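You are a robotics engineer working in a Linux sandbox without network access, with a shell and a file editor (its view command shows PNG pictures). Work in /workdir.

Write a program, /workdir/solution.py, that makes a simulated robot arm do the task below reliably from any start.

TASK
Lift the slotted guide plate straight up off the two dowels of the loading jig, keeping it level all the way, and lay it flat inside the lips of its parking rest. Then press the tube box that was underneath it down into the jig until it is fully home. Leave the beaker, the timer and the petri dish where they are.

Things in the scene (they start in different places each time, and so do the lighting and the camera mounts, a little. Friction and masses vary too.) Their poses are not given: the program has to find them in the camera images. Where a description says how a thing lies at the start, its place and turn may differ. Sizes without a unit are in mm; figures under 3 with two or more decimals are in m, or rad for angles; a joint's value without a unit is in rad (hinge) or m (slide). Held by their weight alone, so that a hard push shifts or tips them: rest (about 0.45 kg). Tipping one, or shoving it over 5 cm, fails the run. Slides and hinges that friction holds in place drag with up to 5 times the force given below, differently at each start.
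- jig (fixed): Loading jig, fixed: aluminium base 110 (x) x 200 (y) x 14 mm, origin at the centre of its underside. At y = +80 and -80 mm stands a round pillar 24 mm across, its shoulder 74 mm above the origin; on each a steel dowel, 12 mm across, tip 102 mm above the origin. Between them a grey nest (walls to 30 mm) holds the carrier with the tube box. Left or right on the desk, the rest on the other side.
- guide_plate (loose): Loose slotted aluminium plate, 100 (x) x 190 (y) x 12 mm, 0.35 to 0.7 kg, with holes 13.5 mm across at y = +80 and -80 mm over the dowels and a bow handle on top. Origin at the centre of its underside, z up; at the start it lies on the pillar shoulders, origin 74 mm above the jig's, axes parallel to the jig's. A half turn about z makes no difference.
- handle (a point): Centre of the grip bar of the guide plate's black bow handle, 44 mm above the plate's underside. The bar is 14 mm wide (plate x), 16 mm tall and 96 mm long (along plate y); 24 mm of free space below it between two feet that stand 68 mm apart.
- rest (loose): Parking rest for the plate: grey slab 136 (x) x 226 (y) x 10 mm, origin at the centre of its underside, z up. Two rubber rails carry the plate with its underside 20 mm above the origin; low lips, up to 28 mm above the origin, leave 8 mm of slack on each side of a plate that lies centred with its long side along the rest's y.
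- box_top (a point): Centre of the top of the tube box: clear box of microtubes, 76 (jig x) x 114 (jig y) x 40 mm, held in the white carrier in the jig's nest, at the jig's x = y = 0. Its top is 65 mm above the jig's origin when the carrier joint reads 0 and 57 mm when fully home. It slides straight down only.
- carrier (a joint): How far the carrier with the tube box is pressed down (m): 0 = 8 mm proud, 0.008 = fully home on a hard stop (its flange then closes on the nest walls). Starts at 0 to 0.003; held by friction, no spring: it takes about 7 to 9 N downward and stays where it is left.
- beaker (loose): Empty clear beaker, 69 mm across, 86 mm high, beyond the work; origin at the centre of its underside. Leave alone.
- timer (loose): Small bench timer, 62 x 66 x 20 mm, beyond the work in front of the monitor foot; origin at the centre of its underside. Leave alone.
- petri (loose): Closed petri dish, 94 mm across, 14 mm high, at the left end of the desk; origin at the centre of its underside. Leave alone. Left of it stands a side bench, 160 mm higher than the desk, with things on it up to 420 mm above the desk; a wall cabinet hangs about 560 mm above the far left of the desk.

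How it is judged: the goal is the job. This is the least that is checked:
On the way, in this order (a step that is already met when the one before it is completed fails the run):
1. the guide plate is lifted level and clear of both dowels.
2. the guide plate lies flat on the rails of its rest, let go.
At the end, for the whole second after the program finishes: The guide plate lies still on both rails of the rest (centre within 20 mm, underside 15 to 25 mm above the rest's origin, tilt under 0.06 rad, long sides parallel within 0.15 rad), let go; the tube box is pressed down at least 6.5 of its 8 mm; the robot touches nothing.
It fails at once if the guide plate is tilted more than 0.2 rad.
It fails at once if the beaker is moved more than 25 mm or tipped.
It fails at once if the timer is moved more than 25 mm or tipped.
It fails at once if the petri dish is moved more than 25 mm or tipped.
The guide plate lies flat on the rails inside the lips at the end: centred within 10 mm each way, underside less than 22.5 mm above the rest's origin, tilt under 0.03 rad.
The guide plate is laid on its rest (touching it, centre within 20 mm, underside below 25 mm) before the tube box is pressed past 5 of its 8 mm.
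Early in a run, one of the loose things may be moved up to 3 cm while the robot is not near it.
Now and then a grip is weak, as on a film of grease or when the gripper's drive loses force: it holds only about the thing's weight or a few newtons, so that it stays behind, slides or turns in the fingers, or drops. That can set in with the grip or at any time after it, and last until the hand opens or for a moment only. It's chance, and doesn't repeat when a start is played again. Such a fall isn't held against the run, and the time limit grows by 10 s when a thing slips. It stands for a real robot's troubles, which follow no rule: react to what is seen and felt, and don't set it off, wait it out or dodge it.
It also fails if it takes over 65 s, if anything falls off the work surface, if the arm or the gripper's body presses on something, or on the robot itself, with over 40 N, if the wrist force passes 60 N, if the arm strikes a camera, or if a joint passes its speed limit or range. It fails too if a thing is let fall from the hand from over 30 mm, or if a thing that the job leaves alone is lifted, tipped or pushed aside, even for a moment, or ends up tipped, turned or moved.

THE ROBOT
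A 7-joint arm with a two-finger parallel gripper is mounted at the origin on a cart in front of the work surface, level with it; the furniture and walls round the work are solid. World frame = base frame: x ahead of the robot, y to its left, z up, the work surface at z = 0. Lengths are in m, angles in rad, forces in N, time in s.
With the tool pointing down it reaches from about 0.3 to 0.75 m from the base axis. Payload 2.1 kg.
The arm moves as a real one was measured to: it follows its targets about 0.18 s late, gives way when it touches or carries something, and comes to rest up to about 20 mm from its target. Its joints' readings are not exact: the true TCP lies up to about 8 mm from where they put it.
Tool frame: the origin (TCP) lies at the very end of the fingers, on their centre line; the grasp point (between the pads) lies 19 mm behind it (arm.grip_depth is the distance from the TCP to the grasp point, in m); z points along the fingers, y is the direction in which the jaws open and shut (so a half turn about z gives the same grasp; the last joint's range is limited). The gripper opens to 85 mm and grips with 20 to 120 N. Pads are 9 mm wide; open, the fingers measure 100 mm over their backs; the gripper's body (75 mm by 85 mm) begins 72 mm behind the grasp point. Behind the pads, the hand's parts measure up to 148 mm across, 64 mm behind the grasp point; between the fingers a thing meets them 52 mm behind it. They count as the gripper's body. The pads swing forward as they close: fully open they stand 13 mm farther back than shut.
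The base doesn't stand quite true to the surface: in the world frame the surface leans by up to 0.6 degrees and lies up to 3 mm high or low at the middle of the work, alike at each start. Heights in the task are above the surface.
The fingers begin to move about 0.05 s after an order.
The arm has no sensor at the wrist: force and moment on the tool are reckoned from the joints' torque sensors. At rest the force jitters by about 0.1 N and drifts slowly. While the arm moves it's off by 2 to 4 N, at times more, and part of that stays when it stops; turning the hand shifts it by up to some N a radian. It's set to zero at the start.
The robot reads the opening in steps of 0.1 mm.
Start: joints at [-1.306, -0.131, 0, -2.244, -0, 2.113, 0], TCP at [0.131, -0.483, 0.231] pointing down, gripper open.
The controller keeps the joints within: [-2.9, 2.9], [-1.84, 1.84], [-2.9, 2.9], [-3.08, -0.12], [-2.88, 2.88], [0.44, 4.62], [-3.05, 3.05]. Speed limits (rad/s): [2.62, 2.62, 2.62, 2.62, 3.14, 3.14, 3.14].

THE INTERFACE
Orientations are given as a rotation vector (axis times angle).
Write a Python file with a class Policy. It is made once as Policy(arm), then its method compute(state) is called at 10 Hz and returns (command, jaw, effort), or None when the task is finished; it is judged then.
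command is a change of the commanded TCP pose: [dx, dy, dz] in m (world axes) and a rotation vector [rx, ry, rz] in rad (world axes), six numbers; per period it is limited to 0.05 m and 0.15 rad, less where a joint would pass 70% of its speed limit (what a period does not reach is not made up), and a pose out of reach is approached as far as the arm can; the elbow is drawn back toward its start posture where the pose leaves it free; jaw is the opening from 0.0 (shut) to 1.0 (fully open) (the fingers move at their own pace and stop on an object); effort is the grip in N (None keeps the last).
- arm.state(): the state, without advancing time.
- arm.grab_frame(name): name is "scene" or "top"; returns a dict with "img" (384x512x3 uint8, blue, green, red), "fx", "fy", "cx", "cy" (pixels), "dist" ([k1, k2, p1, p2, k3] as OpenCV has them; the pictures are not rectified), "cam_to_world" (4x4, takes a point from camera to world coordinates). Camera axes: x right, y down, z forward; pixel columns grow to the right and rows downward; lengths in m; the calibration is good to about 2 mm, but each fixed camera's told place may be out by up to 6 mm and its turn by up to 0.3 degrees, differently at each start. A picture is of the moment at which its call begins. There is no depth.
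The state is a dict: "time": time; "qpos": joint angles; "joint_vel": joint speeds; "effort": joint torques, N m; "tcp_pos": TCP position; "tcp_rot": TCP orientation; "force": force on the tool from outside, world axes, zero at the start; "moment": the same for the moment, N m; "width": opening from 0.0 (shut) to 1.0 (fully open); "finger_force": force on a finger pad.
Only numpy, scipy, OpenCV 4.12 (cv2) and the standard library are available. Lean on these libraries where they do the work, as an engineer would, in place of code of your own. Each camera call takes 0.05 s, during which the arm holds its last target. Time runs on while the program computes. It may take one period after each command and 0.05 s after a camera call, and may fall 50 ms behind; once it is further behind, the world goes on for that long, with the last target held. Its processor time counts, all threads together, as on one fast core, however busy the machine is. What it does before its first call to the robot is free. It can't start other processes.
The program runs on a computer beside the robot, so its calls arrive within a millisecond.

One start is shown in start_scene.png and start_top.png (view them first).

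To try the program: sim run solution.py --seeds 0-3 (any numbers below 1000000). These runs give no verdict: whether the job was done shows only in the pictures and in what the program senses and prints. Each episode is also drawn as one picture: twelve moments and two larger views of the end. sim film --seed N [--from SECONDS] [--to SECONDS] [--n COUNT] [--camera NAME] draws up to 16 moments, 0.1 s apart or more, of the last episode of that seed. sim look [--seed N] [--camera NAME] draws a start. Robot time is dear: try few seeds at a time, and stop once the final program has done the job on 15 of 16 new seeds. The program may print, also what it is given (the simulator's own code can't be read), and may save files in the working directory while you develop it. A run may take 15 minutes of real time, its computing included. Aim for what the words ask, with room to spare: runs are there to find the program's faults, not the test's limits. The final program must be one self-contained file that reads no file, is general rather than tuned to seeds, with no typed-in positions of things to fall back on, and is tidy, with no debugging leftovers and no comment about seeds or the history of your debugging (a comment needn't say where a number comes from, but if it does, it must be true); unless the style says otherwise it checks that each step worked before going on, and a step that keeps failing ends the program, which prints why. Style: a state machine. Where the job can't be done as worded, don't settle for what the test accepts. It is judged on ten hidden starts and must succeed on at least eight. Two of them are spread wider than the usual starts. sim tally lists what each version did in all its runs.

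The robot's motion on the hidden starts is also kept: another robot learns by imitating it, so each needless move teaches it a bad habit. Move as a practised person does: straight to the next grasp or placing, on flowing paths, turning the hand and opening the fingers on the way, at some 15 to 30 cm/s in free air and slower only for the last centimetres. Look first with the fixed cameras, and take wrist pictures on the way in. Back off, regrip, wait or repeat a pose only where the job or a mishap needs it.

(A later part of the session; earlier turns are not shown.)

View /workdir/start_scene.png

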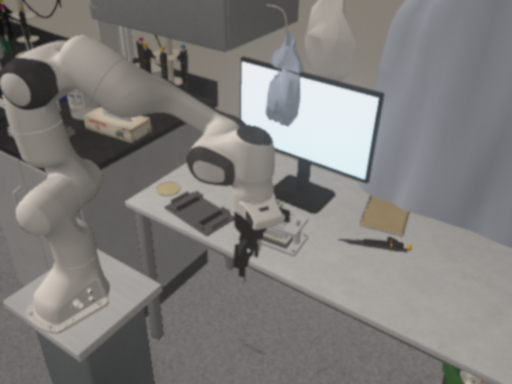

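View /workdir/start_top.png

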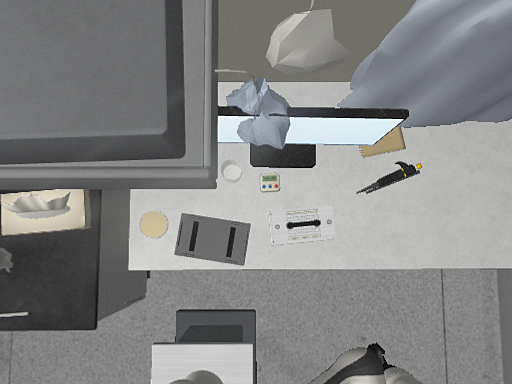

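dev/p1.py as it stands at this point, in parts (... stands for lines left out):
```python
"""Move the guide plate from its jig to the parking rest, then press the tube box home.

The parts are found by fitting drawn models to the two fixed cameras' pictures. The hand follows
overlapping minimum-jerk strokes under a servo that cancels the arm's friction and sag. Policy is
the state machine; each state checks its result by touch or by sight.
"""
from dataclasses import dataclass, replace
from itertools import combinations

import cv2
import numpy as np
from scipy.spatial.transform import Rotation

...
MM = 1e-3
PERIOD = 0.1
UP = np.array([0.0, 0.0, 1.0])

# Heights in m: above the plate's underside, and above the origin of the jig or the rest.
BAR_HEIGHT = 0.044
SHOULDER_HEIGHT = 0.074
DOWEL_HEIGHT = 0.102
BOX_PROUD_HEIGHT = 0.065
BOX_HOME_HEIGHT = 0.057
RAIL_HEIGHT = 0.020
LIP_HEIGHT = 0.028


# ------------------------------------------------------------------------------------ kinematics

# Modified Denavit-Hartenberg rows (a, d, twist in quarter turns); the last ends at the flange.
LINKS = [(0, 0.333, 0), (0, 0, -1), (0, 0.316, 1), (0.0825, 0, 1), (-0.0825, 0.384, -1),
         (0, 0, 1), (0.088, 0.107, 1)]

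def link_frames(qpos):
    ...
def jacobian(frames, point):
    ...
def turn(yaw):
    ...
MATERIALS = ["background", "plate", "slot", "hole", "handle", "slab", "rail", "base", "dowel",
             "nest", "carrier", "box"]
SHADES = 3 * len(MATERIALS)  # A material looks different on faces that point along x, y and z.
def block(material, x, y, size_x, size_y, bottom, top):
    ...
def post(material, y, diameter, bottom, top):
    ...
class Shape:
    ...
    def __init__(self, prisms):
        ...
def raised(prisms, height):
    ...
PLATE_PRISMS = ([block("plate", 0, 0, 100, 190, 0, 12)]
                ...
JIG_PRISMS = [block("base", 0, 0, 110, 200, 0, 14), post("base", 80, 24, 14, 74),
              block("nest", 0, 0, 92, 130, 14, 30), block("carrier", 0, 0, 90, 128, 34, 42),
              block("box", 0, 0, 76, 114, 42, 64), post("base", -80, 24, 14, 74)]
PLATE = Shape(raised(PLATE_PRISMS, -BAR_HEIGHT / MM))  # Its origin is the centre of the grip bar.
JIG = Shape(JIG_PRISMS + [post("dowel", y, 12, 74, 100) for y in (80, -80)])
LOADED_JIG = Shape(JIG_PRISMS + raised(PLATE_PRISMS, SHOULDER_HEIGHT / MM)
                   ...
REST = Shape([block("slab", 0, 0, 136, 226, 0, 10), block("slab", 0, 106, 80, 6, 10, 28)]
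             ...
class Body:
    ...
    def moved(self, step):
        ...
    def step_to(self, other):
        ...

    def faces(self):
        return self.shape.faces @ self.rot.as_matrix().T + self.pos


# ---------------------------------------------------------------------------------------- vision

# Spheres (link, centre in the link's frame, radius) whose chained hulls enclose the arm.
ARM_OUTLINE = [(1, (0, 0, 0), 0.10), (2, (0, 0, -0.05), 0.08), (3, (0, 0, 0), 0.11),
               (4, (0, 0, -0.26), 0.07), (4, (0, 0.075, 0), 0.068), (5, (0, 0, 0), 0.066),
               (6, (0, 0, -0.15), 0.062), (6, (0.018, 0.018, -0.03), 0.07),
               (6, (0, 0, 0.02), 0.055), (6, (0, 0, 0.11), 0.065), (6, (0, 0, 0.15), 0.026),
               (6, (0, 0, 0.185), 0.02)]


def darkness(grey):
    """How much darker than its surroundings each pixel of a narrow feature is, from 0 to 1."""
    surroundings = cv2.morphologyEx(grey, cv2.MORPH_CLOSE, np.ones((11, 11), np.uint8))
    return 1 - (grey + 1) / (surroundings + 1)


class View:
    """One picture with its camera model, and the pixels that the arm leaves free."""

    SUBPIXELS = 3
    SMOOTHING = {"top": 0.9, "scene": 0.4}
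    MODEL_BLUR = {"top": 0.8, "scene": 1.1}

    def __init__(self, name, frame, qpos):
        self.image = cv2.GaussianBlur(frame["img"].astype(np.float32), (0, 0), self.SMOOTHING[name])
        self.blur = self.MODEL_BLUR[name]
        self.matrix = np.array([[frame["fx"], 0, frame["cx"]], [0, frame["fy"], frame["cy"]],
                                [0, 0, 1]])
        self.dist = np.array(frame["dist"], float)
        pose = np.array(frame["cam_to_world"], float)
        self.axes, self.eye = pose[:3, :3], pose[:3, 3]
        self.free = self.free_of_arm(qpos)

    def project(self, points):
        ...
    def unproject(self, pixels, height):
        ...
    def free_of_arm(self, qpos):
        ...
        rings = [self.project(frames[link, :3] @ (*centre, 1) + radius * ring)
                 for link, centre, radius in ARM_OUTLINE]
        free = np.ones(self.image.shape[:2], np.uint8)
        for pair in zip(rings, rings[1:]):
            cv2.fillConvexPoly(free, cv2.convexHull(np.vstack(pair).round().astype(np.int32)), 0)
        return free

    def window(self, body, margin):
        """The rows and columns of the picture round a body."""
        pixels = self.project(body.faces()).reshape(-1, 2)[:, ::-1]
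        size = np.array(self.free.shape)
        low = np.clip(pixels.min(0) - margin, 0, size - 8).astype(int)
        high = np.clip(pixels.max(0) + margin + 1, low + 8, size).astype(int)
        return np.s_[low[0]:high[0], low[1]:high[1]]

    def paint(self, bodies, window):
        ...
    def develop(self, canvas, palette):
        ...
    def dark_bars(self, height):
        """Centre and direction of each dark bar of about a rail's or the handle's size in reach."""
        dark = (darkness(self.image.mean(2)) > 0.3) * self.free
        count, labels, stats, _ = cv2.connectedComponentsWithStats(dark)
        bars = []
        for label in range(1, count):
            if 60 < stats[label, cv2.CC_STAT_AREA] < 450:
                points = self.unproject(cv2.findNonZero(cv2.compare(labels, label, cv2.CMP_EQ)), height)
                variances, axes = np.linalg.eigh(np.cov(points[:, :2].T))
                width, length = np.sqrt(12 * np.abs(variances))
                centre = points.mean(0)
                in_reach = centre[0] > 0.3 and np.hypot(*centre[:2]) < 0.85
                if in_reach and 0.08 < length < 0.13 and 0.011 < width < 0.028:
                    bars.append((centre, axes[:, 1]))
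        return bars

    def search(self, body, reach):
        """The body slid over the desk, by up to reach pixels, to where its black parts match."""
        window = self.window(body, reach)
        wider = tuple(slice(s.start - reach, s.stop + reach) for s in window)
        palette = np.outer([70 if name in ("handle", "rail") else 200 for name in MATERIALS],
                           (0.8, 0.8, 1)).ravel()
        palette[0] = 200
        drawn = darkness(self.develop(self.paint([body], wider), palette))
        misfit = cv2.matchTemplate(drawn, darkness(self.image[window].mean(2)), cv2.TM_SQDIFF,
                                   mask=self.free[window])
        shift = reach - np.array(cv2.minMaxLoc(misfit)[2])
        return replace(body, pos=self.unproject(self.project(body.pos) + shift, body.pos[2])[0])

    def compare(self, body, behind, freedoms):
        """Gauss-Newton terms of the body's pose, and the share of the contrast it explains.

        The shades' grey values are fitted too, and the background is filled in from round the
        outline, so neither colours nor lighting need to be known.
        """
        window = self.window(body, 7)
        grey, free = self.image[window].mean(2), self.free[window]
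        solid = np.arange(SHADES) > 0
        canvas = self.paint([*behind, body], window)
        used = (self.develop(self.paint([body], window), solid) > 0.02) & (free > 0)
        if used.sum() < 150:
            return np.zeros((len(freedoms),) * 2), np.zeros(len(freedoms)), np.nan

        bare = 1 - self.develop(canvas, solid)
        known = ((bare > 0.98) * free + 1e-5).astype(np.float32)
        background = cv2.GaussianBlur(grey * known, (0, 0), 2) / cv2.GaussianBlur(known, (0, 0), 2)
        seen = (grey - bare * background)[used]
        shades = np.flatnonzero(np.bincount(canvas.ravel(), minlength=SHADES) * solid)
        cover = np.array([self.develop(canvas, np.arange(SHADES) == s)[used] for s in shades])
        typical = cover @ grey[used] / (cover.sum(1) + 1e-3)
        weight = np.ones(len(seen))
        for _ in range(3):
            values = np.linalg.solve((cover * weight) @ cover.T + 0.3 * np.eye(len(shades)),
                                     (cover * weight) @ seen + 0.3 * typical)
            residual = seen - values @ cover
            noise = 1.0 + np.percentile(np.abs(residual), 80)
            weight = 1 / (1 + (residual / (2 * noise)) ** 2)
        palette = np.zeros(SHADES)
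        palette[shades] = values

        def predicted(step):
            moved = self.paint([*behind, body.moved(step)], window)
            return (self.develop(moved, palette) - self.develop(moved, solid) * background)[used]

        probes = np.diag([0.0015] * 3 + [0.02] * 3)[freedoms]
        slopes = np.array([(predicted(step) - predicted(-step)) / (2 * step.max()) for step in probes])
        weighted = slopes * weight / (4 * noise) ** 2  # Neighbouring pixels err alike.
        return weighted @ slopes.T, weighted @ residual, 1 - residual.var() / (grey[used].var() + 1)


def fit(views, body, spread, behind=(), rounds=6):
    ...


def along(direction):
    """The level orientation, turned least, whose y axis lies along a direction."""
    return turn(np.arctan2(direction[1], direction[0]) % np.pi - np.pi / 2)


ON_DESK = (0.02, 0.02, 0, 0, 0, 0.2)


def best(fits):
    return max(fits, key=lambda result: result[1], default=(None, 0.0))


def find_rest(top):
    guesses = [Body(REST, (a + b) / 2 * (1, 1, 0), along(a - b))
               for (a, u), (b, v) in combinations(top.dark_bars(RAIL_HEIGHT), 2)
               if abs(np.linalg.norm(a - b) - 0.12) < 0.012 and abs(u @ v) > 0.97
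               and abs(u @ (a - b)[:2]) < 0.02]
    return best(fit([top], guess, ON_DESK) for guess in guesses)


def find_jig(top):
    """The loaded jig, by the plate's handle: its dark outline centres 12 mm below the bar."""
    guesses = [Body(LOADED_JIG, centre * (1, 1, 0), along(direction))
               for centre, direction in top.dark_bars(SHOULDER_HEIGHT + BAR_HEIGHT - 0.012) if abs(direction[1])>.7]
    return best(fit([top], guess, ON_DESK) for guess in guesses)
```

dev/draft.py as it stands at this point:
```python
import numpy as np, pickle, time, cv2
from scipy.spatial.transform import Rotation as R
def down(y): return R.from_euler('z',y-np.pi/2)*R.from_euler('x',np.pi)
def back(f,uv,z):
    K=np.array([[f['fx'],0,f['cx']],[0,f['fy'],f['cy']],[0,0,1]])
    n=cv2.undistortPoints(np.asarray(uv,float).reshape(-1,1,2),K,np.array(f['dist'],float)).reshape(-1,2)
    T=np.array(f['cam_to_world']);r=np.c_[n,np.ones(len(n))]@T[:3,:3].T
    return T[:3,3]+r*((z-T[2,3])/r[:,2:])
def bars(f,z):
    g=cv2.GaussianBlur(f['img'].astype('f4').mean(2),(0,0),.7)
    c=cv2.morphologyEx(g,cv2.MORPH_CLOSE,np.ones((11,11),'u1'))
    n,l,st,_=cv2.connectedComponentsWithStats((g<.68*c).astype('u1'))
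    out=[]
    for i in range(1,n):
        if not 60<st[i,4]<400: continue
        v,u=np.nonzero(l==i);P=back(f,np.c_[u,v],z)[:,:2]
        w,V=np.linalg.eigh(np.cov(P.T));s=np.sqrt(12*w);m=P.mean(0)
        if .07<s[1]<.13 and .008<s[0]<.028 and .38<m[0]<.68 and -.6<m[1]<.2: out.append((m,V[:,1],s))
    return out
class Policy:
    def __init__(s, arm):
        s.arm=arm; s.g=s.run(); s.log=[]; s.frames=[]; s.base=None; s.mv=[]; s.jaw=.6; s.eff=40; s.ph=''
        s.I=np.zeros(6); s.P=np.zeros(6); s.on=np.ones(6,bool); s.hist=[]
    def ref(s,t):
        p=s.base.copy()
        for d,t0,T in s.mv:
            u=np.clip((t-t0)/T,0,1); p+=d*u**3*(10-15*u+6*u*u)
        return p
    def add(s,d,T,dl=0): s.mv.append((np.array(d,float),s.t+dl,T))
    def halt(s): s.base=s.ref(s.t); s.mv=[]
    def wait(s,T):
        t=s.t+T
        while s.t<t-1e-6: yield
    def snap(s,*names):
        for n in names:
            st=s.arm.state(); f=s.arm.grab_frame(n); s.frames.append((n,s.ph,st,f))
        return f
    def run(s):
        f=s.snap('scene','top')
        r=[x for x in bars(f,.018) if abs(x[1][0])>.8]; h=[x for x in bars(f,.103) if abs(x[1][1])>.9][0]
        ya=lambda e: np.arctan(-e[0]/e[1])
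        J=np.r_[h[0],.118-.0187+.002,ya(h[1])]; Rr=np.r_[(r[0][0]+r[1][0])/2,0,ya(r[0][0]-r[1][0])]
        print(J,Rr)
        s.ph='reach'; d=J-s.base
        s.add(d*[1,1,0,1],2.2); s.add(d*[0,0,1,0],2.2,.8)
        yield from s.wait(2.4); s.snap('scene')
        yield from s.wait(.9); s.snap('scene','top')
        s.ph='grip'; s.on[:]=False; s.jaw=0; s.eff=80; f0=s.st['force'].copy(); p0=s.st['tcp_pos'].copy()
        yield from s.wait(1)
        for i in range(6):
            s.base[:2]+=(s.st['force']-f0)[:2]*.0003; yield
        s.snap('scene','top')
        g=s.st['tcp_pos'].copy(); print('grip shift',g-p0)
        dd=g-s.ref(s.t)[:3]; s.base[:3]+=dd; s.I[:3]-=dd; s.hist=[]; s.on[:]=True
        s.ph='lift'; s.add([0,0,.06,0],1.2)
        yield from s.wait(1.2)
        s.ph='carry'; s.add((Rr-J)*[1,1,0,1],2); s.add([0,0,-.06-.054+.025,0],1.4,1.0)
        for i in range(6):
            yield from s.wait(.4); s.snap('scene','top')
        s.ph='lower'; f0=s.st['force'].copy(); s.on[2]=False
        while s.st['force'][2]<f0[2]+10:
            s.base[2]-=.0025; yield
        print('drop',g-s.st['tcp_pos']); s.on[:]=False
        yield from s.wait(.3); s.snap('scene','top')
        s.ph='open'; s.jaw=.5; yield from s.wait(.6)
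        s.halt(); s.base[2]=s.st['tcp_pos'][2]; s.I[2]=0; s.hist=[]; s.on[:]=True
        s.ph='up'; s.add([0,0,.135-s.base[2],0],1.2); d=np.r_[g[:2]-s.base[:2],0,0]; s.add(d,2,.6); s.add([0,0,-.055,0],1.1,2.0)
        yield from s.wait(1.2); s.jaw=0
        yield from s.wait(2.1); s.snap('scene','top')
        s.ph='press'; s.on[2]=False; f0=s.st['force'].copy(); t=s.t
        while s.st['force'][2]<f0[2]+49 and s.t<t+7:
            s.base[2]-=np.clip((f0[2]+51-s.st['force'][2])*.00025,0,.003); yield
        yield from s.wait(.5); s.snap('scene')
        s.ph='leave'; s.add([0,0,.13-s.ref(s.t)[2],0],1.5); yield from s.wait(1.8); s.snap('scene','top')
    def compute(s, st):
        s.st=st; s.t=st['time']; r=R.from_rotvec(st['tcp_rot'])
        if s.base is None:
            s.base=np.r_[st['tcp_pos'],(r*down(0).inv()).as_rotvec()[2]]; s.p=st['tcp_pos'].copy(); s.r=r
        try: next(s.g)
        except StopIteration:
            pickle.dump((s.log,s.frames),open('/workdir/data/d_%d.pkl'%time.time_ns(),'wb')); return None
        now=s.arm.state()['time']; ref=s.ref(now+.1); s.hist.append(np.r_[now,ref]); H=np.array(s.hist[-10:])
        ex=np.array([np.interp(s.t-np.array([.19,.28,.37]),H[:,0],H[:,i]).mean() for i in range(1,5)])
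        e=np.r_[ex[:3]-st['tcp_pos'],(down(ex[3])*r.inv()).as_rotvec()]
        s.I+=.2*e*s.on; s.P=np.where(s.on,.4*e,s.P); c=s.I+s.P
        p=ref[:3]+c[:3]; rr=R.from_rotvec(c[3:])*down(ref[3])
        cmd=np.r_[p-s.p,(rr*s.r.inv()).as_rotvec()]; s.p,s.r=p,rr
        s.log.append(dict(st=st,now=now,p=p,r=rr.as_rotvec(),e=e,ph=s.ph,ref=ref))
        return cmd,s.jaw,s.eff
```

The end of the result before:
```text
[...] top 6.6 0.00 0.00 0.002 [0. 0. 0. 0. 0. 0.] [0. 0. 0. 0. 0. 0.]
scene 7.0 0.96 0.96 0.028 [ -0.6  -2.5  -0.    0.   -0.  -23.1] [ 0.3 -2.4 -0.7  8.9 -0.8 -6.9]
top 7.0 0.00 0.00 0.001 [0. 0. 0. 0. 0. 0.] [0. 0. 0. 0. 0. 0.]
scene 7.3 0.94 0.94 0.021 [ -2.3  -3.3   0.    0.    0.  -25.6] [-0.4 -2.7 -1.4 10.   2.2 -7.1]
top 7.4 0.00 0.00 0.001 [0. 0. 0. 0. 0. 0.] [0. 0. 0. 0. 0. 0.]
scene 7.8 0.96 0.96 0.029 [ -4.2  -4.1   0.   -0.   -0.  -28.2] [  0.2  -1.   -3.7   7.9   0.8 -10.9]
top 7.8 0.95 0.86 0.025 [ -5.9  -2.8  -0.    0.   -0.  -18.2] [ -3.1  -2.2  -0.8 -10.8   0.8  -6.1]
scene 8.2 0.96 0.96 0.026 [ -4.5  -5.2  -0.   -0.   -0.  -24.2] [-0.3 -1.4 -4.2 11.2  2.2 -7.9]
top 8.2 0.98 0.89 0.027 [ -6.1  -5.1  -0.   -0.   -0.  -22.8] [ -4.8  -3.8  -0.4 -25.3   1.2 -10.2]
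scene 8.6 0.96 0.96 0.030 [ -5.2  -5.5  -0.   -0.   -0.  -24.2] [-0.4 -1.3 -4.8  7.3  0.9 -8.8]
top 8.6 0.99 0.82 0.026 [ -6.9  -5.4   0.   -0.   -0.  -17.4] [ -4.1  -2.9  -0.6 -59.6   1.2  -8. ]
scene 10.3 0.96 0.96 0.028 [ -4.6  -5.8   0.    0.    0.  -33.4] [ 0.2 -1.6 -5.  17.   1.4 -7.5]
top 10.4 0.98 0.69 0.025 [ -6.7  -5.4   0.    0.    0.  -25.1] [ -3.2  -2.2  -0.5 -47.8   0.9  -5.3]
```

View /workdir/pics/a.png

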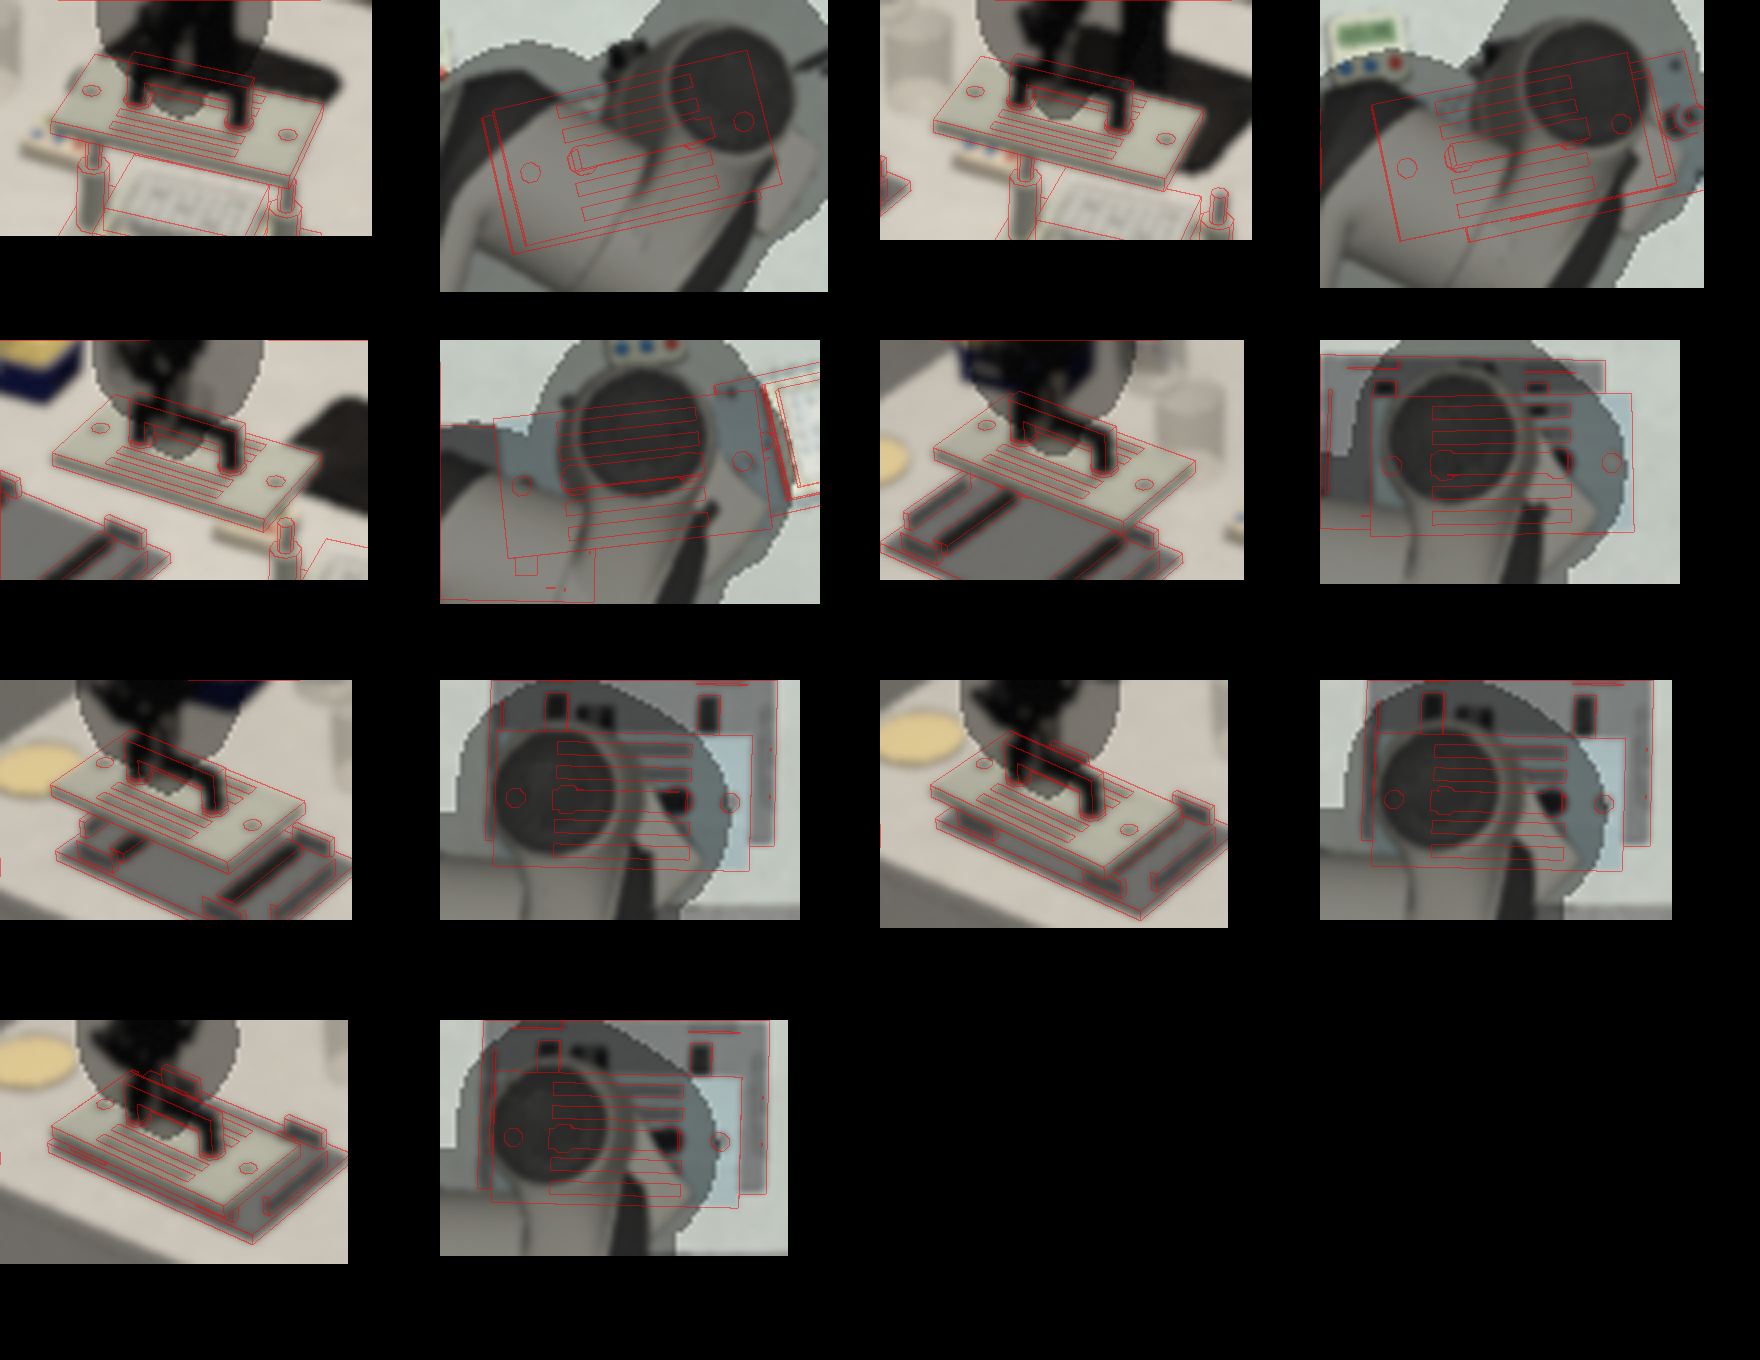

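```bash
cd /workdir; python3 - <<'E'
s=open('dev/p1.py').read()
s=s.replace("overlapping minimum-jerk strokes","smooth, overlapping strokes")
s=s.replace("BOX_HOME_HEIGHT = 0.057\n","").replace("LIP_HEIGHT = 0.028\n","LIP_HEIGHT = 0.028\nSLACK = 0.008  # Between a centred plate and each lip.\n")
a=s.index("# Spheres (link");b=s.index("def darkness")
s=s[:a]+'''# Spheres (link, centre in the link's frame, radius); the hulls of neighbours enclose the arm.
ARM_OUTLINE = [(1, (0, 0, 0), 0.10), (2, (0, 0, -0.05), 0.08), (3, (0, 0, 0), 0.11),
               (4, (0, 0, -0.26), 0.07), (4, (0, 0.075, 0), 0.066), (5, (0, 0, 0), 0.063),
               (6, (0, 0, -0.15), 0.056), (6, (0, 0, -0.04), 0.056),
               (6, (0.035, 0.035, -0.025), 0.048), (6, (0, 0, 0), 0.055), (6, (0, 0, 0.07), 0.05),
               (6, (0, 0.04, 0.11), 0.033), (6, (0, -0.04, 0.11), 0.033), (6, (0, 0, 0.13), 0.036),
               (6, (0, 0, 0.183), 0.02)]

# How far a pose may be from its guess: x, y, z and the turns about them, in the body's axes.
ON_DESK = (0.02, 0.02, 0, 0, 0, 0.2)
NEARLY_KNOWN = (0.002, 0.002, 0, 0, 0, 0.005)
HELD = (0.005, 0.005, 0.0015, 0, 0, 0.015)
SLIPPED = (0.003, 0.005, 0.015, 0.15, 0, 0.01)
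LOOSE = (0.02, 0.02, 0.02, 0.2, 0.2, 0.2)
GOOD_SCORE = 0.85


'''+s[b:]
a=s.index("    def window(self")
s=s[:a]+'''    def without(self, body):
        """The same view with the pixels that a body covers ruled out."""
        view = copy(self)
        covered = np.zeros_like(self.free)
        for face in self.project(body.faces()).round().astype(np.int32):
            cv2.fillConvexPoly(covered, face, 1)
        view.free = self.free * (cv2.dilate(covered, np.ones((5, 5), np.uint8)) == 0)
        return view

'''+s[a:]
s=s.replace("from dataclasses","from collections import Counter, deque\nfrom copy import copy\nfrom dataclasses")
a=s.index("        dark = (darkness");b=s.index("    def search")
s=s[:a]+'''        dark, bars = darkness(self.image) * self.free, []
        for threshold in (0.3, 0.45, 0.6):
            _, labels, stats, _ = cv2.connectedComponentsWithStats(np.uint8(dark > threshold))
            areas = stats[:, cv2.CC_STAT_AREA]
            for label in np.flatnonzero((areas > 60) & (areas < 450)):
                points = self.unproject(cv2.findNonZero(np.uint8(labels == label)), height)
                variances, axes = np.linalg.eigh(np.cov(points[:, :2].T))
                width, length = np.sqrt(12 * np.abs(variances))
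                centre = points.mean(0)
                in_reach = centre[0] > 0.3 and np.hypot(*centre[:2]) < 0.9
                new = all(np.linalg.norm(centre - other) > 0.006 for other, _ in bars)
                if in_reach and new and 0.075 < length < 0.13 and 0.009 < width < 0.028:
                    bars.append((centre, axes[:, 1]))
        return bars

'''+s[b:]
s=s.replace('''        self.image = cv2.GaussianBlur(frame["img"].astype(np.float32), (0, 0), self.SMOOTHING[name])''','''        grey = cv2.cvtColor(frame["img"].astype(np.float32), cv2.COLOR_BGR2GRAY)
        self.image = cv2.GaussianBlur(grey, (0, 0), self.SMOOTHING[name])''').replace("self.image[window].mean(2)","self.image[window]")
s=s.replace("def __init__(self, name, frame, qpos):","def __init__(self, name, frame, qpos, shift=0.0):").replace("pose[:3, :3], pose[:3, 3]\n","pose[:3, :3], pose[:3, 3] + shift\n")
s=s.replace("(4 * noise) ** 2","(2 * noise) ** 2")
s=s.replace("""        slopes = np.array([(predicted(step) - predicted(-step)) / (2 * step.max()) for step in probes])
""","""        slopes = np.reshape([(predicted(step) - predicted(-step)) / (2 * step.max())
                             for step in probes], (-1, len(seen)))
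""")
s=s.replace("ON_DESK = (0.02, 0.02, 0, 0, 0, 0.2)\n\n\ndef best","def best")
a=s.index("def find_jig")
s=s[:a]+'''def find_jig(top, rest):
    """The loaded jig, found by the plate's handle, whose outline centres below the bar."""
    guesses = [Body(LOADED_JIG, centre * (1, 1, 0), along(direction))
               for centre, direction in top.dark_bars(SHOULDER_HEIGHT + BAR_HEIGHT - 0.012)]
    return best(fit([top], guess, ON_DESK) for guess in guesses
                if np.linalg.norm(guess.pos - rest.pos) > 0.11 and guess.rot.magnitude() < 1.0)


def track(views, body, reach):
    """A body that stands on the desk, within reach pixels of where it is expected."""
    found = (view.search(body, reach) for view in views)
    guesses = [body] + [guess for guess in found if np.linalg.norm(guess.pos - body.pos) > 0.006]
    return best(fit(views, guess, ON_DESK) for guess in guesses)


def find_fallen_plate(top, scene, last_seen, fixtures):
    """The plate at any height and tilt: its handle from above, the rest from both cameras."""
    guesses = [last_seen] + [Body(PLATE, centre + 0.012 * UP, along(direction))
                             for centre, direction in top.dark_bars(0.07)
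                             if np.linalg.norm((centre - last_seen.pos)[:2]) < 0.25]
    outline, _ = best(fit([top], guess, ON_DESK, fixtures) for guess in guesses)
    pixel = top.project(outline.pos - 0.02 * UP)
    guesses = [Body(PLATE, top.unproject(pixel, height)[0], outline.rot)
               .moved((0, 0, 0, pitch, roll, 0)).moved((0, 0, 0.02, 0, 0, 0))
               for height in np.arange(0.024, 0.135, 0.012)
               for pitch in (-0.5, -0.3, -0.15, 0, 0.15, 0.3, 0.5) for roll in (-0.2, 0, 0.2)]
    guesses.sort(key=lambda guess: -np.nan_to_num(scene.compare(guess, fixtures, [])[2]))
    return best(fit([top, scene], guess, LOOSE, fixtures, rounds=10) for guess in guesses[:4])


def overhang(plate, rest):
    """How far the plate reaches over a lip of the rest; negative when it is inside them all."""
    x, y, _, _, _, yaw = np.abs(rest.step_to(plate))
    return max(x + 0.09 * yaw, y + 0.04 * yaw) - SLACK


def is_parked(plate, rest):
    """A plate on a lip leans by 0.05 rad or more; the limits leave room for the cameras' error."""
    tilt = np.linalg.norm(rest.step_to(plate)[3:5])
    return overhang(plate, rest) < (0.002 if tilt < 0.035 else -0.002)


# ---------------------------------------------------------------------------------------- motion

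# A hand pose is six numbers: the TCP's position, and the rotation vector that takes the hand from
# DOWN, in which it grips a level plate whose axes are the world's.
DOWN = turn(-np.pi / 2) * Rotation.from_rotvec((np.pi, 0, 0))
VERTICAL = np.eye(6)[2]


def pose_difference(to, start):
    rotation = Rotation.from_rotvec(to[3:]) * Rotation.from_rotvec(start[3:]).inv()
    return np.r_[to[:3] - start[:3], rotation.as_rotvec()]


class Hand:
    """Sums strokes into a reference path and keeps the soft, sticky arm on it."""

    SPEED = 0.27  # m/s
    TURN_SPEED = 0.7  # rad/s
    RAMP = 0.8  # s to reach full speed
    LAG = 0.265  # s by which the arm trails its reference
    INTEGRAL_GAIN, PROPORTIONAL_GAIN = 0.2, 0.3
    # The arm's springs, and the friction and unbalanced weight at its joints, from logged motion.
    FLANGE_STIFFNESS = np.diag([385.0] * 3 + [12.5] * 3)
    JOINT_STIFFNESS = np.diag([30.0, 23, 38, 19, 27, 19, 7.6])
    FRICTION = np.array([0.6, 0.85, 0.5, 0.8, 0.6, 0.43, 0.38])
    UNBALANCE = np.array([0, -1.4, 0, 1.2, 0, 0, 0])

    def __init__(self, state):
        self.sense(state)
        self.origin = self.pose.copy()
        self.commanded = self.pose.copy()
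        self.strokes = []
        self.clock = 0.0
        self.history = deque([np.r_[state["time"], self.pose]], maxlen=8)
        self.integral = np.zeros(6)
        self.sliding = np.zeros(7)
        self.steered = np.ones(6)  # 1 on the axes under feedback, 0 on those left to a contact.
        self.load = 0.0  # Upward force that the hand is to exert.
        self.jaw = state["width"]

    def sense(self, state):
        self.state = state
        self.pos = np.array(state["tcp_pos"])
        self.rot = Rotation.from_rotvec(state["tcp_rot"]) * DOWN.inv()
        self.pose = np.r_[self.pos, self.rot.as_rotvec()]
        self.force = np.array(state["force"])
        self.opening = 0.085 * state["width"]

    @property
    def goal(self):
        return self.origin + sum(stroke[0] for stroke in self.strokes)

    @property
    def time_left(self):
        """Until the reference comes to rest; negative once it has."""
        return max((start + span for _, start, span in self.strokes), default=0.0) - self.clock

    def reference(self):
        def run_up(time, ramp):
            rising = np.clip(time, 0, ramp)
            return (rising - ramp / np.pi * np.sin(np.pi * rising / ramp)) / 2 + max(time - ramp, 0)

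        pose = self.origin.copy()
        for change, start, span in self.strokes:
            ramp, time = min(self.RAMP, span / 2), self.clock - start
            pose += change * (run_up(time, ramp) - run_up(time - span + ramp, ramp)) / (span - ramp)
        return pose

    def span_for(self, change):
        at_speed = max(np.linalg.norm(change[:3]) / self.SPEED,
                       np.linalg.norm(change[3:]) / self.TURN_SPEED, 0.08)
        return at_speed + self.RAMP if at_speed > self.RAMP else 2 * np.sqrt(at_speed * self.RAMP)

    def stroke(self, change, span=None, delay=0.0):
        """Add a smooth move to whatever is under way. Returns the time until it ends."""
        span, delay = span or self.span_for(change), max(delay, 0.0)
        self.strokes.append((change, self.clock + delay, span))
        return delay + span

    def travel(self, target, delay=0.0, overlap=0.7):
        """Across to above the target and round a bend down to it. Returns when across ends."""
        change = target - self.goal
        across = self.stroke(change * (1 - VERTICAL), delay=delay)
        self.stroke(change * VERTICAL, delay=across - overlap)
        return across

    def creep_down(self, speed):
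        self.origin[2] -= speed * PERIOD

    def halt(self):
        self.origin, self.strokes = self.reference(), []

    def give_way(self, direction):
        """Stop, and take the hand's actual place along a direction as its reference."""
        self.halt()
        self.origin[:3] += direction * (direction @ (self.pos - self.origin[:3]))
        for entry in self.history:
            entry[1:] = self.origin

    def command(self, now):
        """The change of the commanded pose for the period that begins now."""
        before = self.reference()
        self.clock += PERIOD
        reference = self.reference()
        self.history.append(np.r_[now + PERIOD, reference])
        times, *paths = np.transpose(self.history)
        moments = self.state["time"] + PERIOD - self.LAG + np.array([-0.09, 0, 0.09])
        expected = np.array([np.interp(moments, times, path).mean() for path in paths])
        error = pose_difference(expected, self.pose) * self.steered
        limit = np.repeat((0.025, 0.06), 3)
        self.integral = np.clip(self.integral + self.INTEGRAL_GAIN * error, -limit, limit)

        target = reference + self.integral + self.PROPORTIONAL_GAIN * error
        target += self.deflection(reference - before + 0.1 * error)
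        change = pose_difference(target, self.commanded)
        change /= max(1, np.linalg.norm(change[:3]) / 0.045, np.linalg.norm(change[3:]) / 0.12)
        rotation = Rotation.from_rotvec(change[3:]) * Rotation.from_rotvec(self.commanded[3:])
        self.commanded = np.r_[self.commanded[:3] + change[:3], rotation.as_rotvec()]
        return change

    def deflection(self, motion):
        """How far the target must lead for the arm's springs to bear the friction and the load."""
        qpos = self.state["qpos"]
        frames = link_frames(qpos)
        tool, flange = jacobian(frames, self.pos), jacobian(frames, frames[-1, :3, 3])
        inverse = np.linalg.pinv(tool)
        elbow_return = -0.083 * qpos[2] * (np.eye(7) - inverse @ tool)[:, 2]
        self.sliding = np.clip(self.sliding + (inverse @ motion + elbow_return) / 0.002, -1, 1)
        torque = self.FRICTION * self.sliding + self.UNBALANCE + tool[2] * self.load
        stiffness = flange.T @ self.FLANGE_STIFFNESS @ flange + self.JOINT_STIFFNESS
        return tool @ np.linalg.solve(stiffness, torque)


# --------------------------------------------------------------------------------- state machine

GRIP_FORCE = 80.0
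PLATE_WEIGHT = 5.2  # Middle of its range; the feedback takes up the difference.
OPEN_JAW = 0.7
BUMP_FORCE = 14.0
PRESS_LIMIT = 52.0
CREEP_SPEED = 0.028
MAX_TRIES = 4


class GiveUp(Exception):
    """A step keeps failing."""


class Policy:
    """Each state is a generator that yields once per period and returns the next state.

    survey > reach > grip > lift > carry > lower > release > cross > press > withdraw
    After a mishap: [let_go >] recover > reach or cross; lower > lower; press > press.
    """

    def __init__(self, arm):
        self.arm = arm
        self.hand = None
        self.failures = Counter()
        # Poses of things are kept as the top camera sees them.
        self.jig = self.rest = self.plate = None
        self.shift_at_jig = self.shift_at_rest = None  # Makes the scene camera agree with the top.
        self.arm_offset = None  # Takes a place as seen to the same place as the arm reads it.
        self.hold = None  # The plate in the hand's frame.
        self.state = self.survey()

    def compute(self, state):
        if self.hand is None:
            self.hand = Hand(state)
        self.hand.sense(state)
        while self.state is not None:
            try:
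                next(self.state)
                return self.hand.command(self.arm.state()["time"]), self.hand.jaw, GRIP_FORCE
            except StopIteration as transition:
                self.state = transition.value
            except GiveUp as reason:
                print(f"Giving up: {reason}.")
                self.state = None
        return None

    # Senses and helpers

    def note_failure(self, reason, tries=MAX_TRIES):
        self.failures[reason] += 1
        if self.failures[reason] >= tries:
            raise GiveUp(reason)
        print(f"Trying again at {self.hand.state['time']:.1f} s: {reason}.")

    def look(self, name, shift=0.0):
        """A view, and the hand's position and rotation at the moment it was taken."""
        state = self.arm.state()
        view = View(name, self.arm.grab_frame(name), state["qpos"], shift)
        return view, (np.array(state["tcp_pos"]), Rotation.from_rotvec(state["tcp_rot"]) * DOWN.inv())

    def look_with_both(self):
        return [self.look("top")[0], self.look("scene", self.shift_at_rest)[0]]

    def plate_on(self, fixture, height):
        return Body(PLATE, fixture.pos + (height + BAR_HEIGHT) * UP, fixture.rot)

    def held_plate(self, hand_at=None):
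        pos, rot = hand_at or (self.hand.pos, self.hand.rot)
        return Body(PLATE, pos + rot.apply(self.hold.pos), rot * self.hold.rot)

    def set_hold(self, plate, hand_at):
        pos, rot = hand_at
        self.hold = Body(PLATE, rot.inv().apply(plate.pos - pos), rot.inv() * plate.rot)

    def hand_pose_for(self, plate):
        rot = plate.rot * self.hold.rot.inv()
        return np.r_[plate.pos - rot.apply(self.hold.pos), rot.as_rotvec()]

    def underside(self):
        return self.held_plate().pos[2] - BAR_HEIGHT

    def has_bar(self):
        return 0.007 < self.hand.opening < 0.018

    def lose_plate(self):
        self.plate = self.held_plate()
        self.note_failure("the plate slipped out of the fingers")
        return self.recover()

    def update_rest(self, views):
        rest, score = track(views, self.rest, 14)
        if score > GOOD_SCORE:
            self.rest = rest

    def update_hold(self, views, hand_at, spread):
        """Measure the plate in the hand, allowing that it has slid or swung in the fingers."""
        expected, fixtures = self.held_plate(hand_at), [self.jig, self.rest]
        plate, score = fit(views, expected, spread, fixtures, rounds=4)
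        change = expected.step_to(plate)
        if score < 0.9 or np.any(np.abs(change) > 2.2 * np.array(spread) + 1e-6):
            slipped = best(fit(views, expected.moved(-slide * VERTICAL), SLIPPED, fixtures)
                           for slide in (0.003, 0.014))
            if slipped[1] > score:
                plate, score = slipped
        if score > GOOD_SCORE:
            self.set_hold(plate, hand_at)

    # States

    def survey(self):
        """Find the rest and the loaded jig before the arm hides them."""
        (top, _), (scene, _) = self.look("top"), self.look("scene")
        self.rest, score = find_rest(top)
        if score > 0.8:
            jig, score = find_jig(top, self.rest)
        if score <= 0.8:
            self.note_failure("the rest or the loaded jig is not to be seen")
            yield
            return self.survey()
        self.shift_at_jig = jig.pos - track([scene], jig, 9)[0].pos
        self.shift_at_rest = self.shift_at_jig
        self.arm_offset = -0.35 * self.shift_at_jig  # The truth tends to lie between the cameras.
        self.jig = replace(jig, shape=JIG)
        self.plate = self.plate_on(jig, SHOULDER_HEIGHT)
        return self.reach()

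    def reach(self):
        """Bring the open fingers down on both sides of the grip bar."""
        hand, plate = self.hand, self.plate
        tip = plate.pos + self.arm_offset - plate.rot.apply((self.arm.grip_depth - 0.001) * UP)
        hand.jaw = OPEN_JAW
        hand.travel(np.r_[tip, plate.rot.as_rotvec()], overlap=0.9 if hand.pos[2] > 0.2 else 0.5)
        while hand.time_left > -0.15:
            yield
            if np.linalg.norm(hand.force) > BUMP_FORCE:
                self.note_failure("the fingers met something on the way to the handle")
                return self.recover()
        return self.grip()

    def grip(self):
        """Close on the bar, letting it centre the hand; meanwhile see where the rest is now."""
        hand = self.hand
        hand.jaw = 0.0
        yield
        top, scene = (view.without(self.plate) for view in self.look_with_both())
        self.update_rest([top, scene])
        hand.steered = np.zeros(6)
        yield
        self.rest, _ = fit([top], self.rest, NEARLY_KNOWN)
        from_side, score = fit([scene], self.rest, ON_DESK)
        if score > GOOD_SCORE:
            self.shift_at_rest = self.shift_at_rest + self.rest.pos - from_side.pos
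        firm = 0
        for _ in range(8):
            yield
            firm += hand.state["finger_force"] > GRIP_FORCE / 2
            if firm:
                hand.give_way(hand.rot.apply((1, 0, 0)))
            if firm == 2:
                break
        hand.steered = np.ones(6)
        if not self.has_bar():
            self.note_failure("the fingers missed the grip bar")
            return self.recover()
        self.set_hold(replace(self.plate, rot=hand.rot), (hand.pos, hand.rot))
        return self.lift()

    def lift(self):
        """Straight up until the plate is seen to be clear of the dowels."""
        hand = self.hand
        clear, cruise = DOWEL_HEIGHT + 0.006, DOWEL_HEIGHT + 0.024
        rise = max(cruise - self.underside(), 0.03)
        hand.stroke(np.r_[0, 0, rise, -hand.goal[3:5], 0], 0.8 + 8 * rise)
        for seen in (False, True):
            while self.underside() < clear or hand.time_left > 0.6:
                hand.load = min(hand.load + 1.3, PLATE_WEIGHT)
                yield
                if not self.has_bar():
                    return self.lose_plate()
                if hand.force[2] < -PLATE_WEIGHT - BUMP_FORCE or hand.time_left < -1:
                    self.note_failure("the plate sticks")
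                    return self.recover()
            if not seen:
                scene, hand_at = self.look("scene", self.shift_at_jig)
                self.update_hold([scene], hand_at, (0.002, 0.002, 0, 0, 0, 0.015))
                if self.underside() < clear - 0.002:
                    hand.stroke((clear - self.underside()) * VERTICAL)
        return self.carry()

    def carry(self):
        """Over to the rest, taking aim with both cameras on the way down."""
        hand = self.hand
        hover = LIP_HEIGHT + 0.02
        arrival = hand.clock + hand.travel(self.hand_pose_for(self.plate_on(self.rest, hover)))
        while hand.clock < arrival - 0.05:
            yield
            if not self.has_bar():
                return self.lose_plate()
        top, (earlier, _) = self.look("top")
        scene, hand_at = self.look("scene", self.shift_at_rest)
        moving_top = copy(top)  # Moved with the hand, it shows the plate as at the later moment.
        moving_top.eye = top.eye + hand_at[0] - earlier
        self.update_hold([moving_top, scene], hand_at, HELD)
        hand.stroke(self.hand_pose_for(self.plate_on(self.rest, hover)) - hand.goal)
        yield
        rest, score = track([scene.without(self.held_plate(hand_at))], self.rest, 12)
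        if score > GOOD_SCORE and np.linalg.norm(rest.pos - self.rest.pos) > 0.004:
            self.rest = rest
            hand.stroke(self.hand_pose_for(self.plate_on(rest, hover)) - hand.goal)
        return self.lower()

    def lower(self):
        """Down slowly until the rest takes the weight, which must be at the rails' height."""
        hand = self.hand
        hanging = deque([hand.force[2]], maxlen=8)
        while hand.force[2] < np.median(hanging) + 3.5 or self.underside() > LIP_HEIGHT + 0.015:
            hanging.append(hand.force[2])
            astray = np.linalg.norm((hand.goal - hand.pose)[:2]) > 0.003 and hand.time_left > -1.5
            if hand.time_left < 0.35 and not (astray and self.underside() < LIP_HEIGHT + 0.012):
                hand.creep_down(CREEP_SPEED)
            yield
            if not self.has_bar():
                return self.lose_plate()
            if hand.force[2] > 4 or self.underside() < RAIL_HEIGHT - 0.015:
                break
        hand.give_way(UP)
        if self.underside() > (RAIL_HEIGHT + LIP_HEIGHT) / 2:
            views = self.look_with_both()
            held = self.held_plate()
            perched = replace(held, pos=np.r_[held.pos[:2], LIP_HEIGHT + BAR_HEIGHT])
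            plate, score = fit(views, perched, HELD, [self.jig, self.rest])
            if score > GOOD_SCORE and overhang(plate, self.rest) > -0.0015:
                self.note_failure("the plate came down on a lip")
                self.set_hold(plate, (hand.pos, hand.rot))
                hand.stroke(0.012 * VERTICAL)
                above = self.plate_on(self.rest, LIP_HEIGHT + 0.012)
                hand.stroke(self.hand_pose_for(above) - hand.goal, delay=0.3)
                while hand.time_left > 0.2:
                    yield
                return self.lower()
        return self.release()

    def release(self):
        """Hand the weight over to the rails and open the fingers."""
        hand = self.hand
        hand.steered = np.zeros(6)
        hand.load = 0.0
        yield
        self.plate = self.held_plate()
        hand.jaw = 0.5
        yield from self.until_open()
        hand.steered = np.ones(6)
        return self.cross()

    def until_open(self):
        for _ in range(15):
            yield
            if self.hand.opening > 0.02:
                return
        raise GiveUp("the fingers do not open")

    def cross(self):
        """Over the dowel to the tube box, shutting the fingers; check the plate on the way."""
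        hand = self.hand
        rise = max(DOWEL_HEIGHT + 0.028 - hand.goal[2], 0.0)
        hand.stroke(rise * VERTICAL)
        tip = self.jig.pos + self.arm_offset + (BOX_PROUD_HEIGHT + 0.022) * UP
        hand.travel(np.r_[tip, 0, 0, hand.goal[5]], delay=0.5 if rise else 0.0)
        while hand.time_left > 0.4:
            if hand.pos[2] > self.plate.pos[2] + 0.025:
                hand.jaw = 0.0
            yield
        views = self.look_with_both()
        self.plate, score = fit(views, self.plate, LOOSE, [self.rest], rounds=4)
        if score < GOOD_SCORE or not is_parked(self.plate, self.rest):
            self.update_rest([view.without(self.plate) for view in views])
            self.plate, score = fit(views, self.plate, LOOSE, [self.rest])
            if score < 0.75 or not is_parked(self.plate, self.rest):
                self.note_failure("the plate does not lie inside the lips")
                return self.recover()
        return self.press()

    def press(self):
        """Push ever harder until the box has slid and then stands firm against a greater force."""
        hand = self.hand
        flex = 3.3e-5  # m/N by which the fingers and the contact yield.
        idle = deque([hand.force[2]], maxlen=10)
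        while hand.force[2] < np.median(idle) + 4:
            if hand.pos[2] < BOX_PROUD_HEIGHT - 0.025:
                raise GiveUp("the tube box is not under the fingers")
            idle.append(hand.force[2])
            if hand.time_left < 0:
                hand.steered = 1 - VERTICAL
            hand.creep_down(CREEP_SPEED)
            yield
        hand.halt()
        hand.steered = np.zeros(6)
        zero, surface = np.median(idle), hand.pos[2] + flex * hand.force[2]
        depth, drag, strained = 0.0, 0.0, 0
        while strained < 8:
            push = hand.force[2] - zero
            sunk = surface - hand.pos[2] - flex * hand.force[2]
            if push < 2:
                surface, depth = hand.pos[2], 0.0
            elif sunk > depth + 0.0003:
                depth, drag, strained = sunk, push, 0
            elif depth > 0.004 and push > drag + 10:
                break
            if hand.pos[2] < BOX_PROUD_HEIGHT - 0.03:
                raise GiveUp("the tube box finds no stop")
            spare = PRESS_LIMIT - np.linalg.norm(hand.force)
            strained += spare < 3 or hand.load < -1.5 * PRESS_LIMIT
            hand.load -= min(1.8 if push < 30 else 1.1, 0.2 * spare)
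            yield
        while hand.load < 0:
            hand.load = min(hand.load + 10, 0.0)
            yield
        hand.give_way(UP)
        hand.steered = np.ones(6)
        if depth < 0.0035:
            self.note_failure("the tube box does not go down", tries=2)
            hand.stroke(0.015 * VERTICAL)
            while hand.time_left > -0.3:
                yield
            return self.press()
        print(f"The plate is parked, and the tube box went {depth / MM:.1f} mm down to its stop.")
        return self.withdraw()

    def withdraw(self):
        self.hand.stroke(0.06 * VERTICAL)
        while self.hand.time_left > -0.2:
            yield

    def recover(self):
        """Open the hand and find the plate: still on the dowels, or wherever it has fallen."""
        hand = self.hand
        hand.halt()
        hand.load, hand.jaw = 0.0, OPEN_JAW
        yield from self.until_open()
        on_jig = self.plate_on(self.jig, SHOULDER_HEIGHT)
        if np.linalg.norm((self.plate.pos - on_jig.pos)[:2]) < 0.01:
            scene, _ = self.look("scene", self.shift_at_jig)
            plate, score = fit([scene], on_jig, SLIPPED, [self.jig])
            change = np.abs(on_jig.step_to(plate))
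            if score > 0.8 and change[:3].max() < 0.004 and change[3] < 0.04 and hand.force[2] < 5:
                self.plate = on_jig
                return self.reach()

        back = hand.goal[:2] - (0.18, 0)
        back *= max(1, 0.32 / np.linalg.norm(back))
        hand.stroke((0.21 - hand.goal[2]) * VERTICAL)
        hand.stroke(np.r_[back, 0.21, 0, 0, hand.goal[5]] - hand.goal, delay=0.6)
        while hand.time_left > -0.1:
            yield
        views = self.look_with_both()
        plate, score = find_fallen_plate(*views, self.plate, [self.jig, self.rest])
        if score < 0.75:
            self.note_failure("the plate is not to be seen", tries=2)
            return self.recover()
        self.plate = plate
        self.update_rest([view.without(plate) for view in views])
        return self.cross() if is_parked(plate, self.rest) else self.reach()
'''
open('solution.py','w').write(s)
E
cat > dev/tail.py <<'E'

import pickle as _pk, time as _t
_P=Policy; _fit=fit; _FL=[]
def fit(views,body,spread,behind=(),rounds=6):
    r=_fit(views,body,spread,behind,rounds)
    _FL.append(({id(PLATE):'plate',id(REST):'rest'}.get(id(body.shape),'jig'),len(views),spread,body.step_to(r[0]),r[1])); return r
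class _A:
    def __init__(s,arm,p): s.a=arm;s.p=p;s.grip_depth=arm.grip_depth;s.state=arm.state
    def grab_frame(s,n):
        st=s.a.state();f=s.a.grab_frame(n);s.p.F.append((n,s.p.state.__name__ if s.p.state else 'end',st,f));return f
class Policy(_P):
    def __init__(s,arm): s.L=[];s.F=[];super().__init__(_A(arm,s));s.id='/workdir/data/d_%d.pkl'%_t.time_ns();s.ph=None;s.ev=[];s.nf=0;print(s.id)
    def tamper(s,c): return c
    def compute(s,st):
        np.set_printoptions(suppress=True,precision=1,linewidth=200)
        t=_t.process_time();c=super().compute(st);t=_t.process_time()-t;h=s.hand;ph=s.state.__name__ if s.state else 'end'
        times,*paths=np.transpose(h.history);ex=np.array([np.interp(st['time']+.1-h.LAG,times,p) for p in paths])
        B=lambda b:None if b is None else np.r_[b.pos,b.rot.as_rotvec()]
        s.L.append(dict(st=st,now=s.arm.state()['time'],p=h.commanded[:3],e=pose_difference(ex,h.pose),ph=ph,cpu=t,fits=_FL[:],jig=B(s.jig),rest=B(s.rest),plate=B(s.plate),hold=B(s.hold),sj=s.shift_at_jig,sr=s.shift_at_rest));_FL.clear()
        if ph!=s.ph:
            s.ev.append('%s %.1f'%(ph,st['time']));s.ph=ph
            if ph=='release': print('jig',B(s.jig)[[0,1,5]]*1e3,'rest',B(s.rest)[[0,1,5]]*1e3,'underside %.1f'%(s.underside()*1e3))
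            if ph=='press': print('PARK',s.rest.step_to(s.plate)*1e3,'margin %.1f'%(-overhang(s.plate,s.rest)*1e3))
        if c is None: s.look_with_both();print(', '.join(s.ev),'cpu',np.sort([l['cpu'] for l in s.L])[-4:]*1e3)
        if c is None or st['time']>62 and not s.nf: s.nf=1;_pk.dump((s.L,s.F),open(s.id,'wb'))
        return c and s.tamper(c)
E
cat > dev/go.sh <<'E'
cd /workdir; cat solution.py dev/tail.py $2 > dev/logged.py; sim run dev/logged.py --seeds $1 | sed 's/(forces smoothed.*limit)//' | tee -a dev/runs.txt
E
bash dev/go.sh 0-2
```

```text
seed 0: ran (17.22 s, 0.17 s of it while the program computed)
  peaks : {'wrist_N': 23.16, 'joint_speed': 0.29}
  printed:
    /workdir/data/d_1799217326395552532.pkl
    jig [ 546.2  -25.9 -214.9] rest [ 475.4 -385.7   96.7] underside 21.0
    PARK [ 3.8  0.4 62.9  5.3 -9.  15.3] margin 2.9
    The plate is parked, and the tube box went 5.9 mm down to its stop.
    reach 0.0, grip 3.8, lift 4.4, carry 5.4, lower 7.8, release 9.7, cross 10.0, press 12.3, withdraw 14.7, end 15.8 cpu [ 56.1 103.7 134.6 201.5]
seed 1: ran (16.74 s, 0.09 s of it while the program computed)
  peaks : {'wrist_N': 28.68, 'joint_speed': 0.27}
  printed:
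    /workdir/data/d_1799217326395512718.pkl
    jig [ 557.3 -356.8  197.6] rest [495.6 -37.9 -39.6] underside 18.9
    PARK [-2.9 -1.3 63.5  4.9 -9.3 12.6] margin 3.9
    The plate is parked, and the tube box went 5.4 mm down to its stop.
    reach 0.0, grip 3.2, lift 3.7, carry 4.7, lower 6.9, release 8.7, cross 9.0, press 11.2, withdraw 14.2, end 15.3 cpu [ 86.2  94.3 100.3 252.4]
seed 2: ran (18.65 s, 0.05 s of it while the program computed)
  peaks : {'wrist_N': 30.6, 'joint_speed': 0.25}
  printed:
    /workdir/data/d_1799217326397134250.pkl
    Trying again at 4.2 s: the plate slipped out of the fingers.
    jig [ 500.8 -452.7 -134.8] rest [517.9 -73.2  62.9] underside 19.9
    PARK [  1.1  -2.   64.2   7.8 -22.8  15.3] margin 5.4
    The plate is parked, and the tube box went 6.1 mm down to its stop.
    reach 0.0, grip 2.9, lift 3.4, recover 4.2, reach 4.3, grip 5.3, lift 5.8, carry 6.7, lower 9.2, release 10.3, cross 10.7, press 13.1, withdraw 16.1, end 17.2 cpu [ 90.4 110.9 159.3 191. ]
seed 0 drawn, picture: /workdir/pics/film_25_0.png
seed 1 drawn, picture: /workdir/pics/film_25_1.png
seed 2 drawn, picture: /workdir/pics/film_25_2.png
3 run
```

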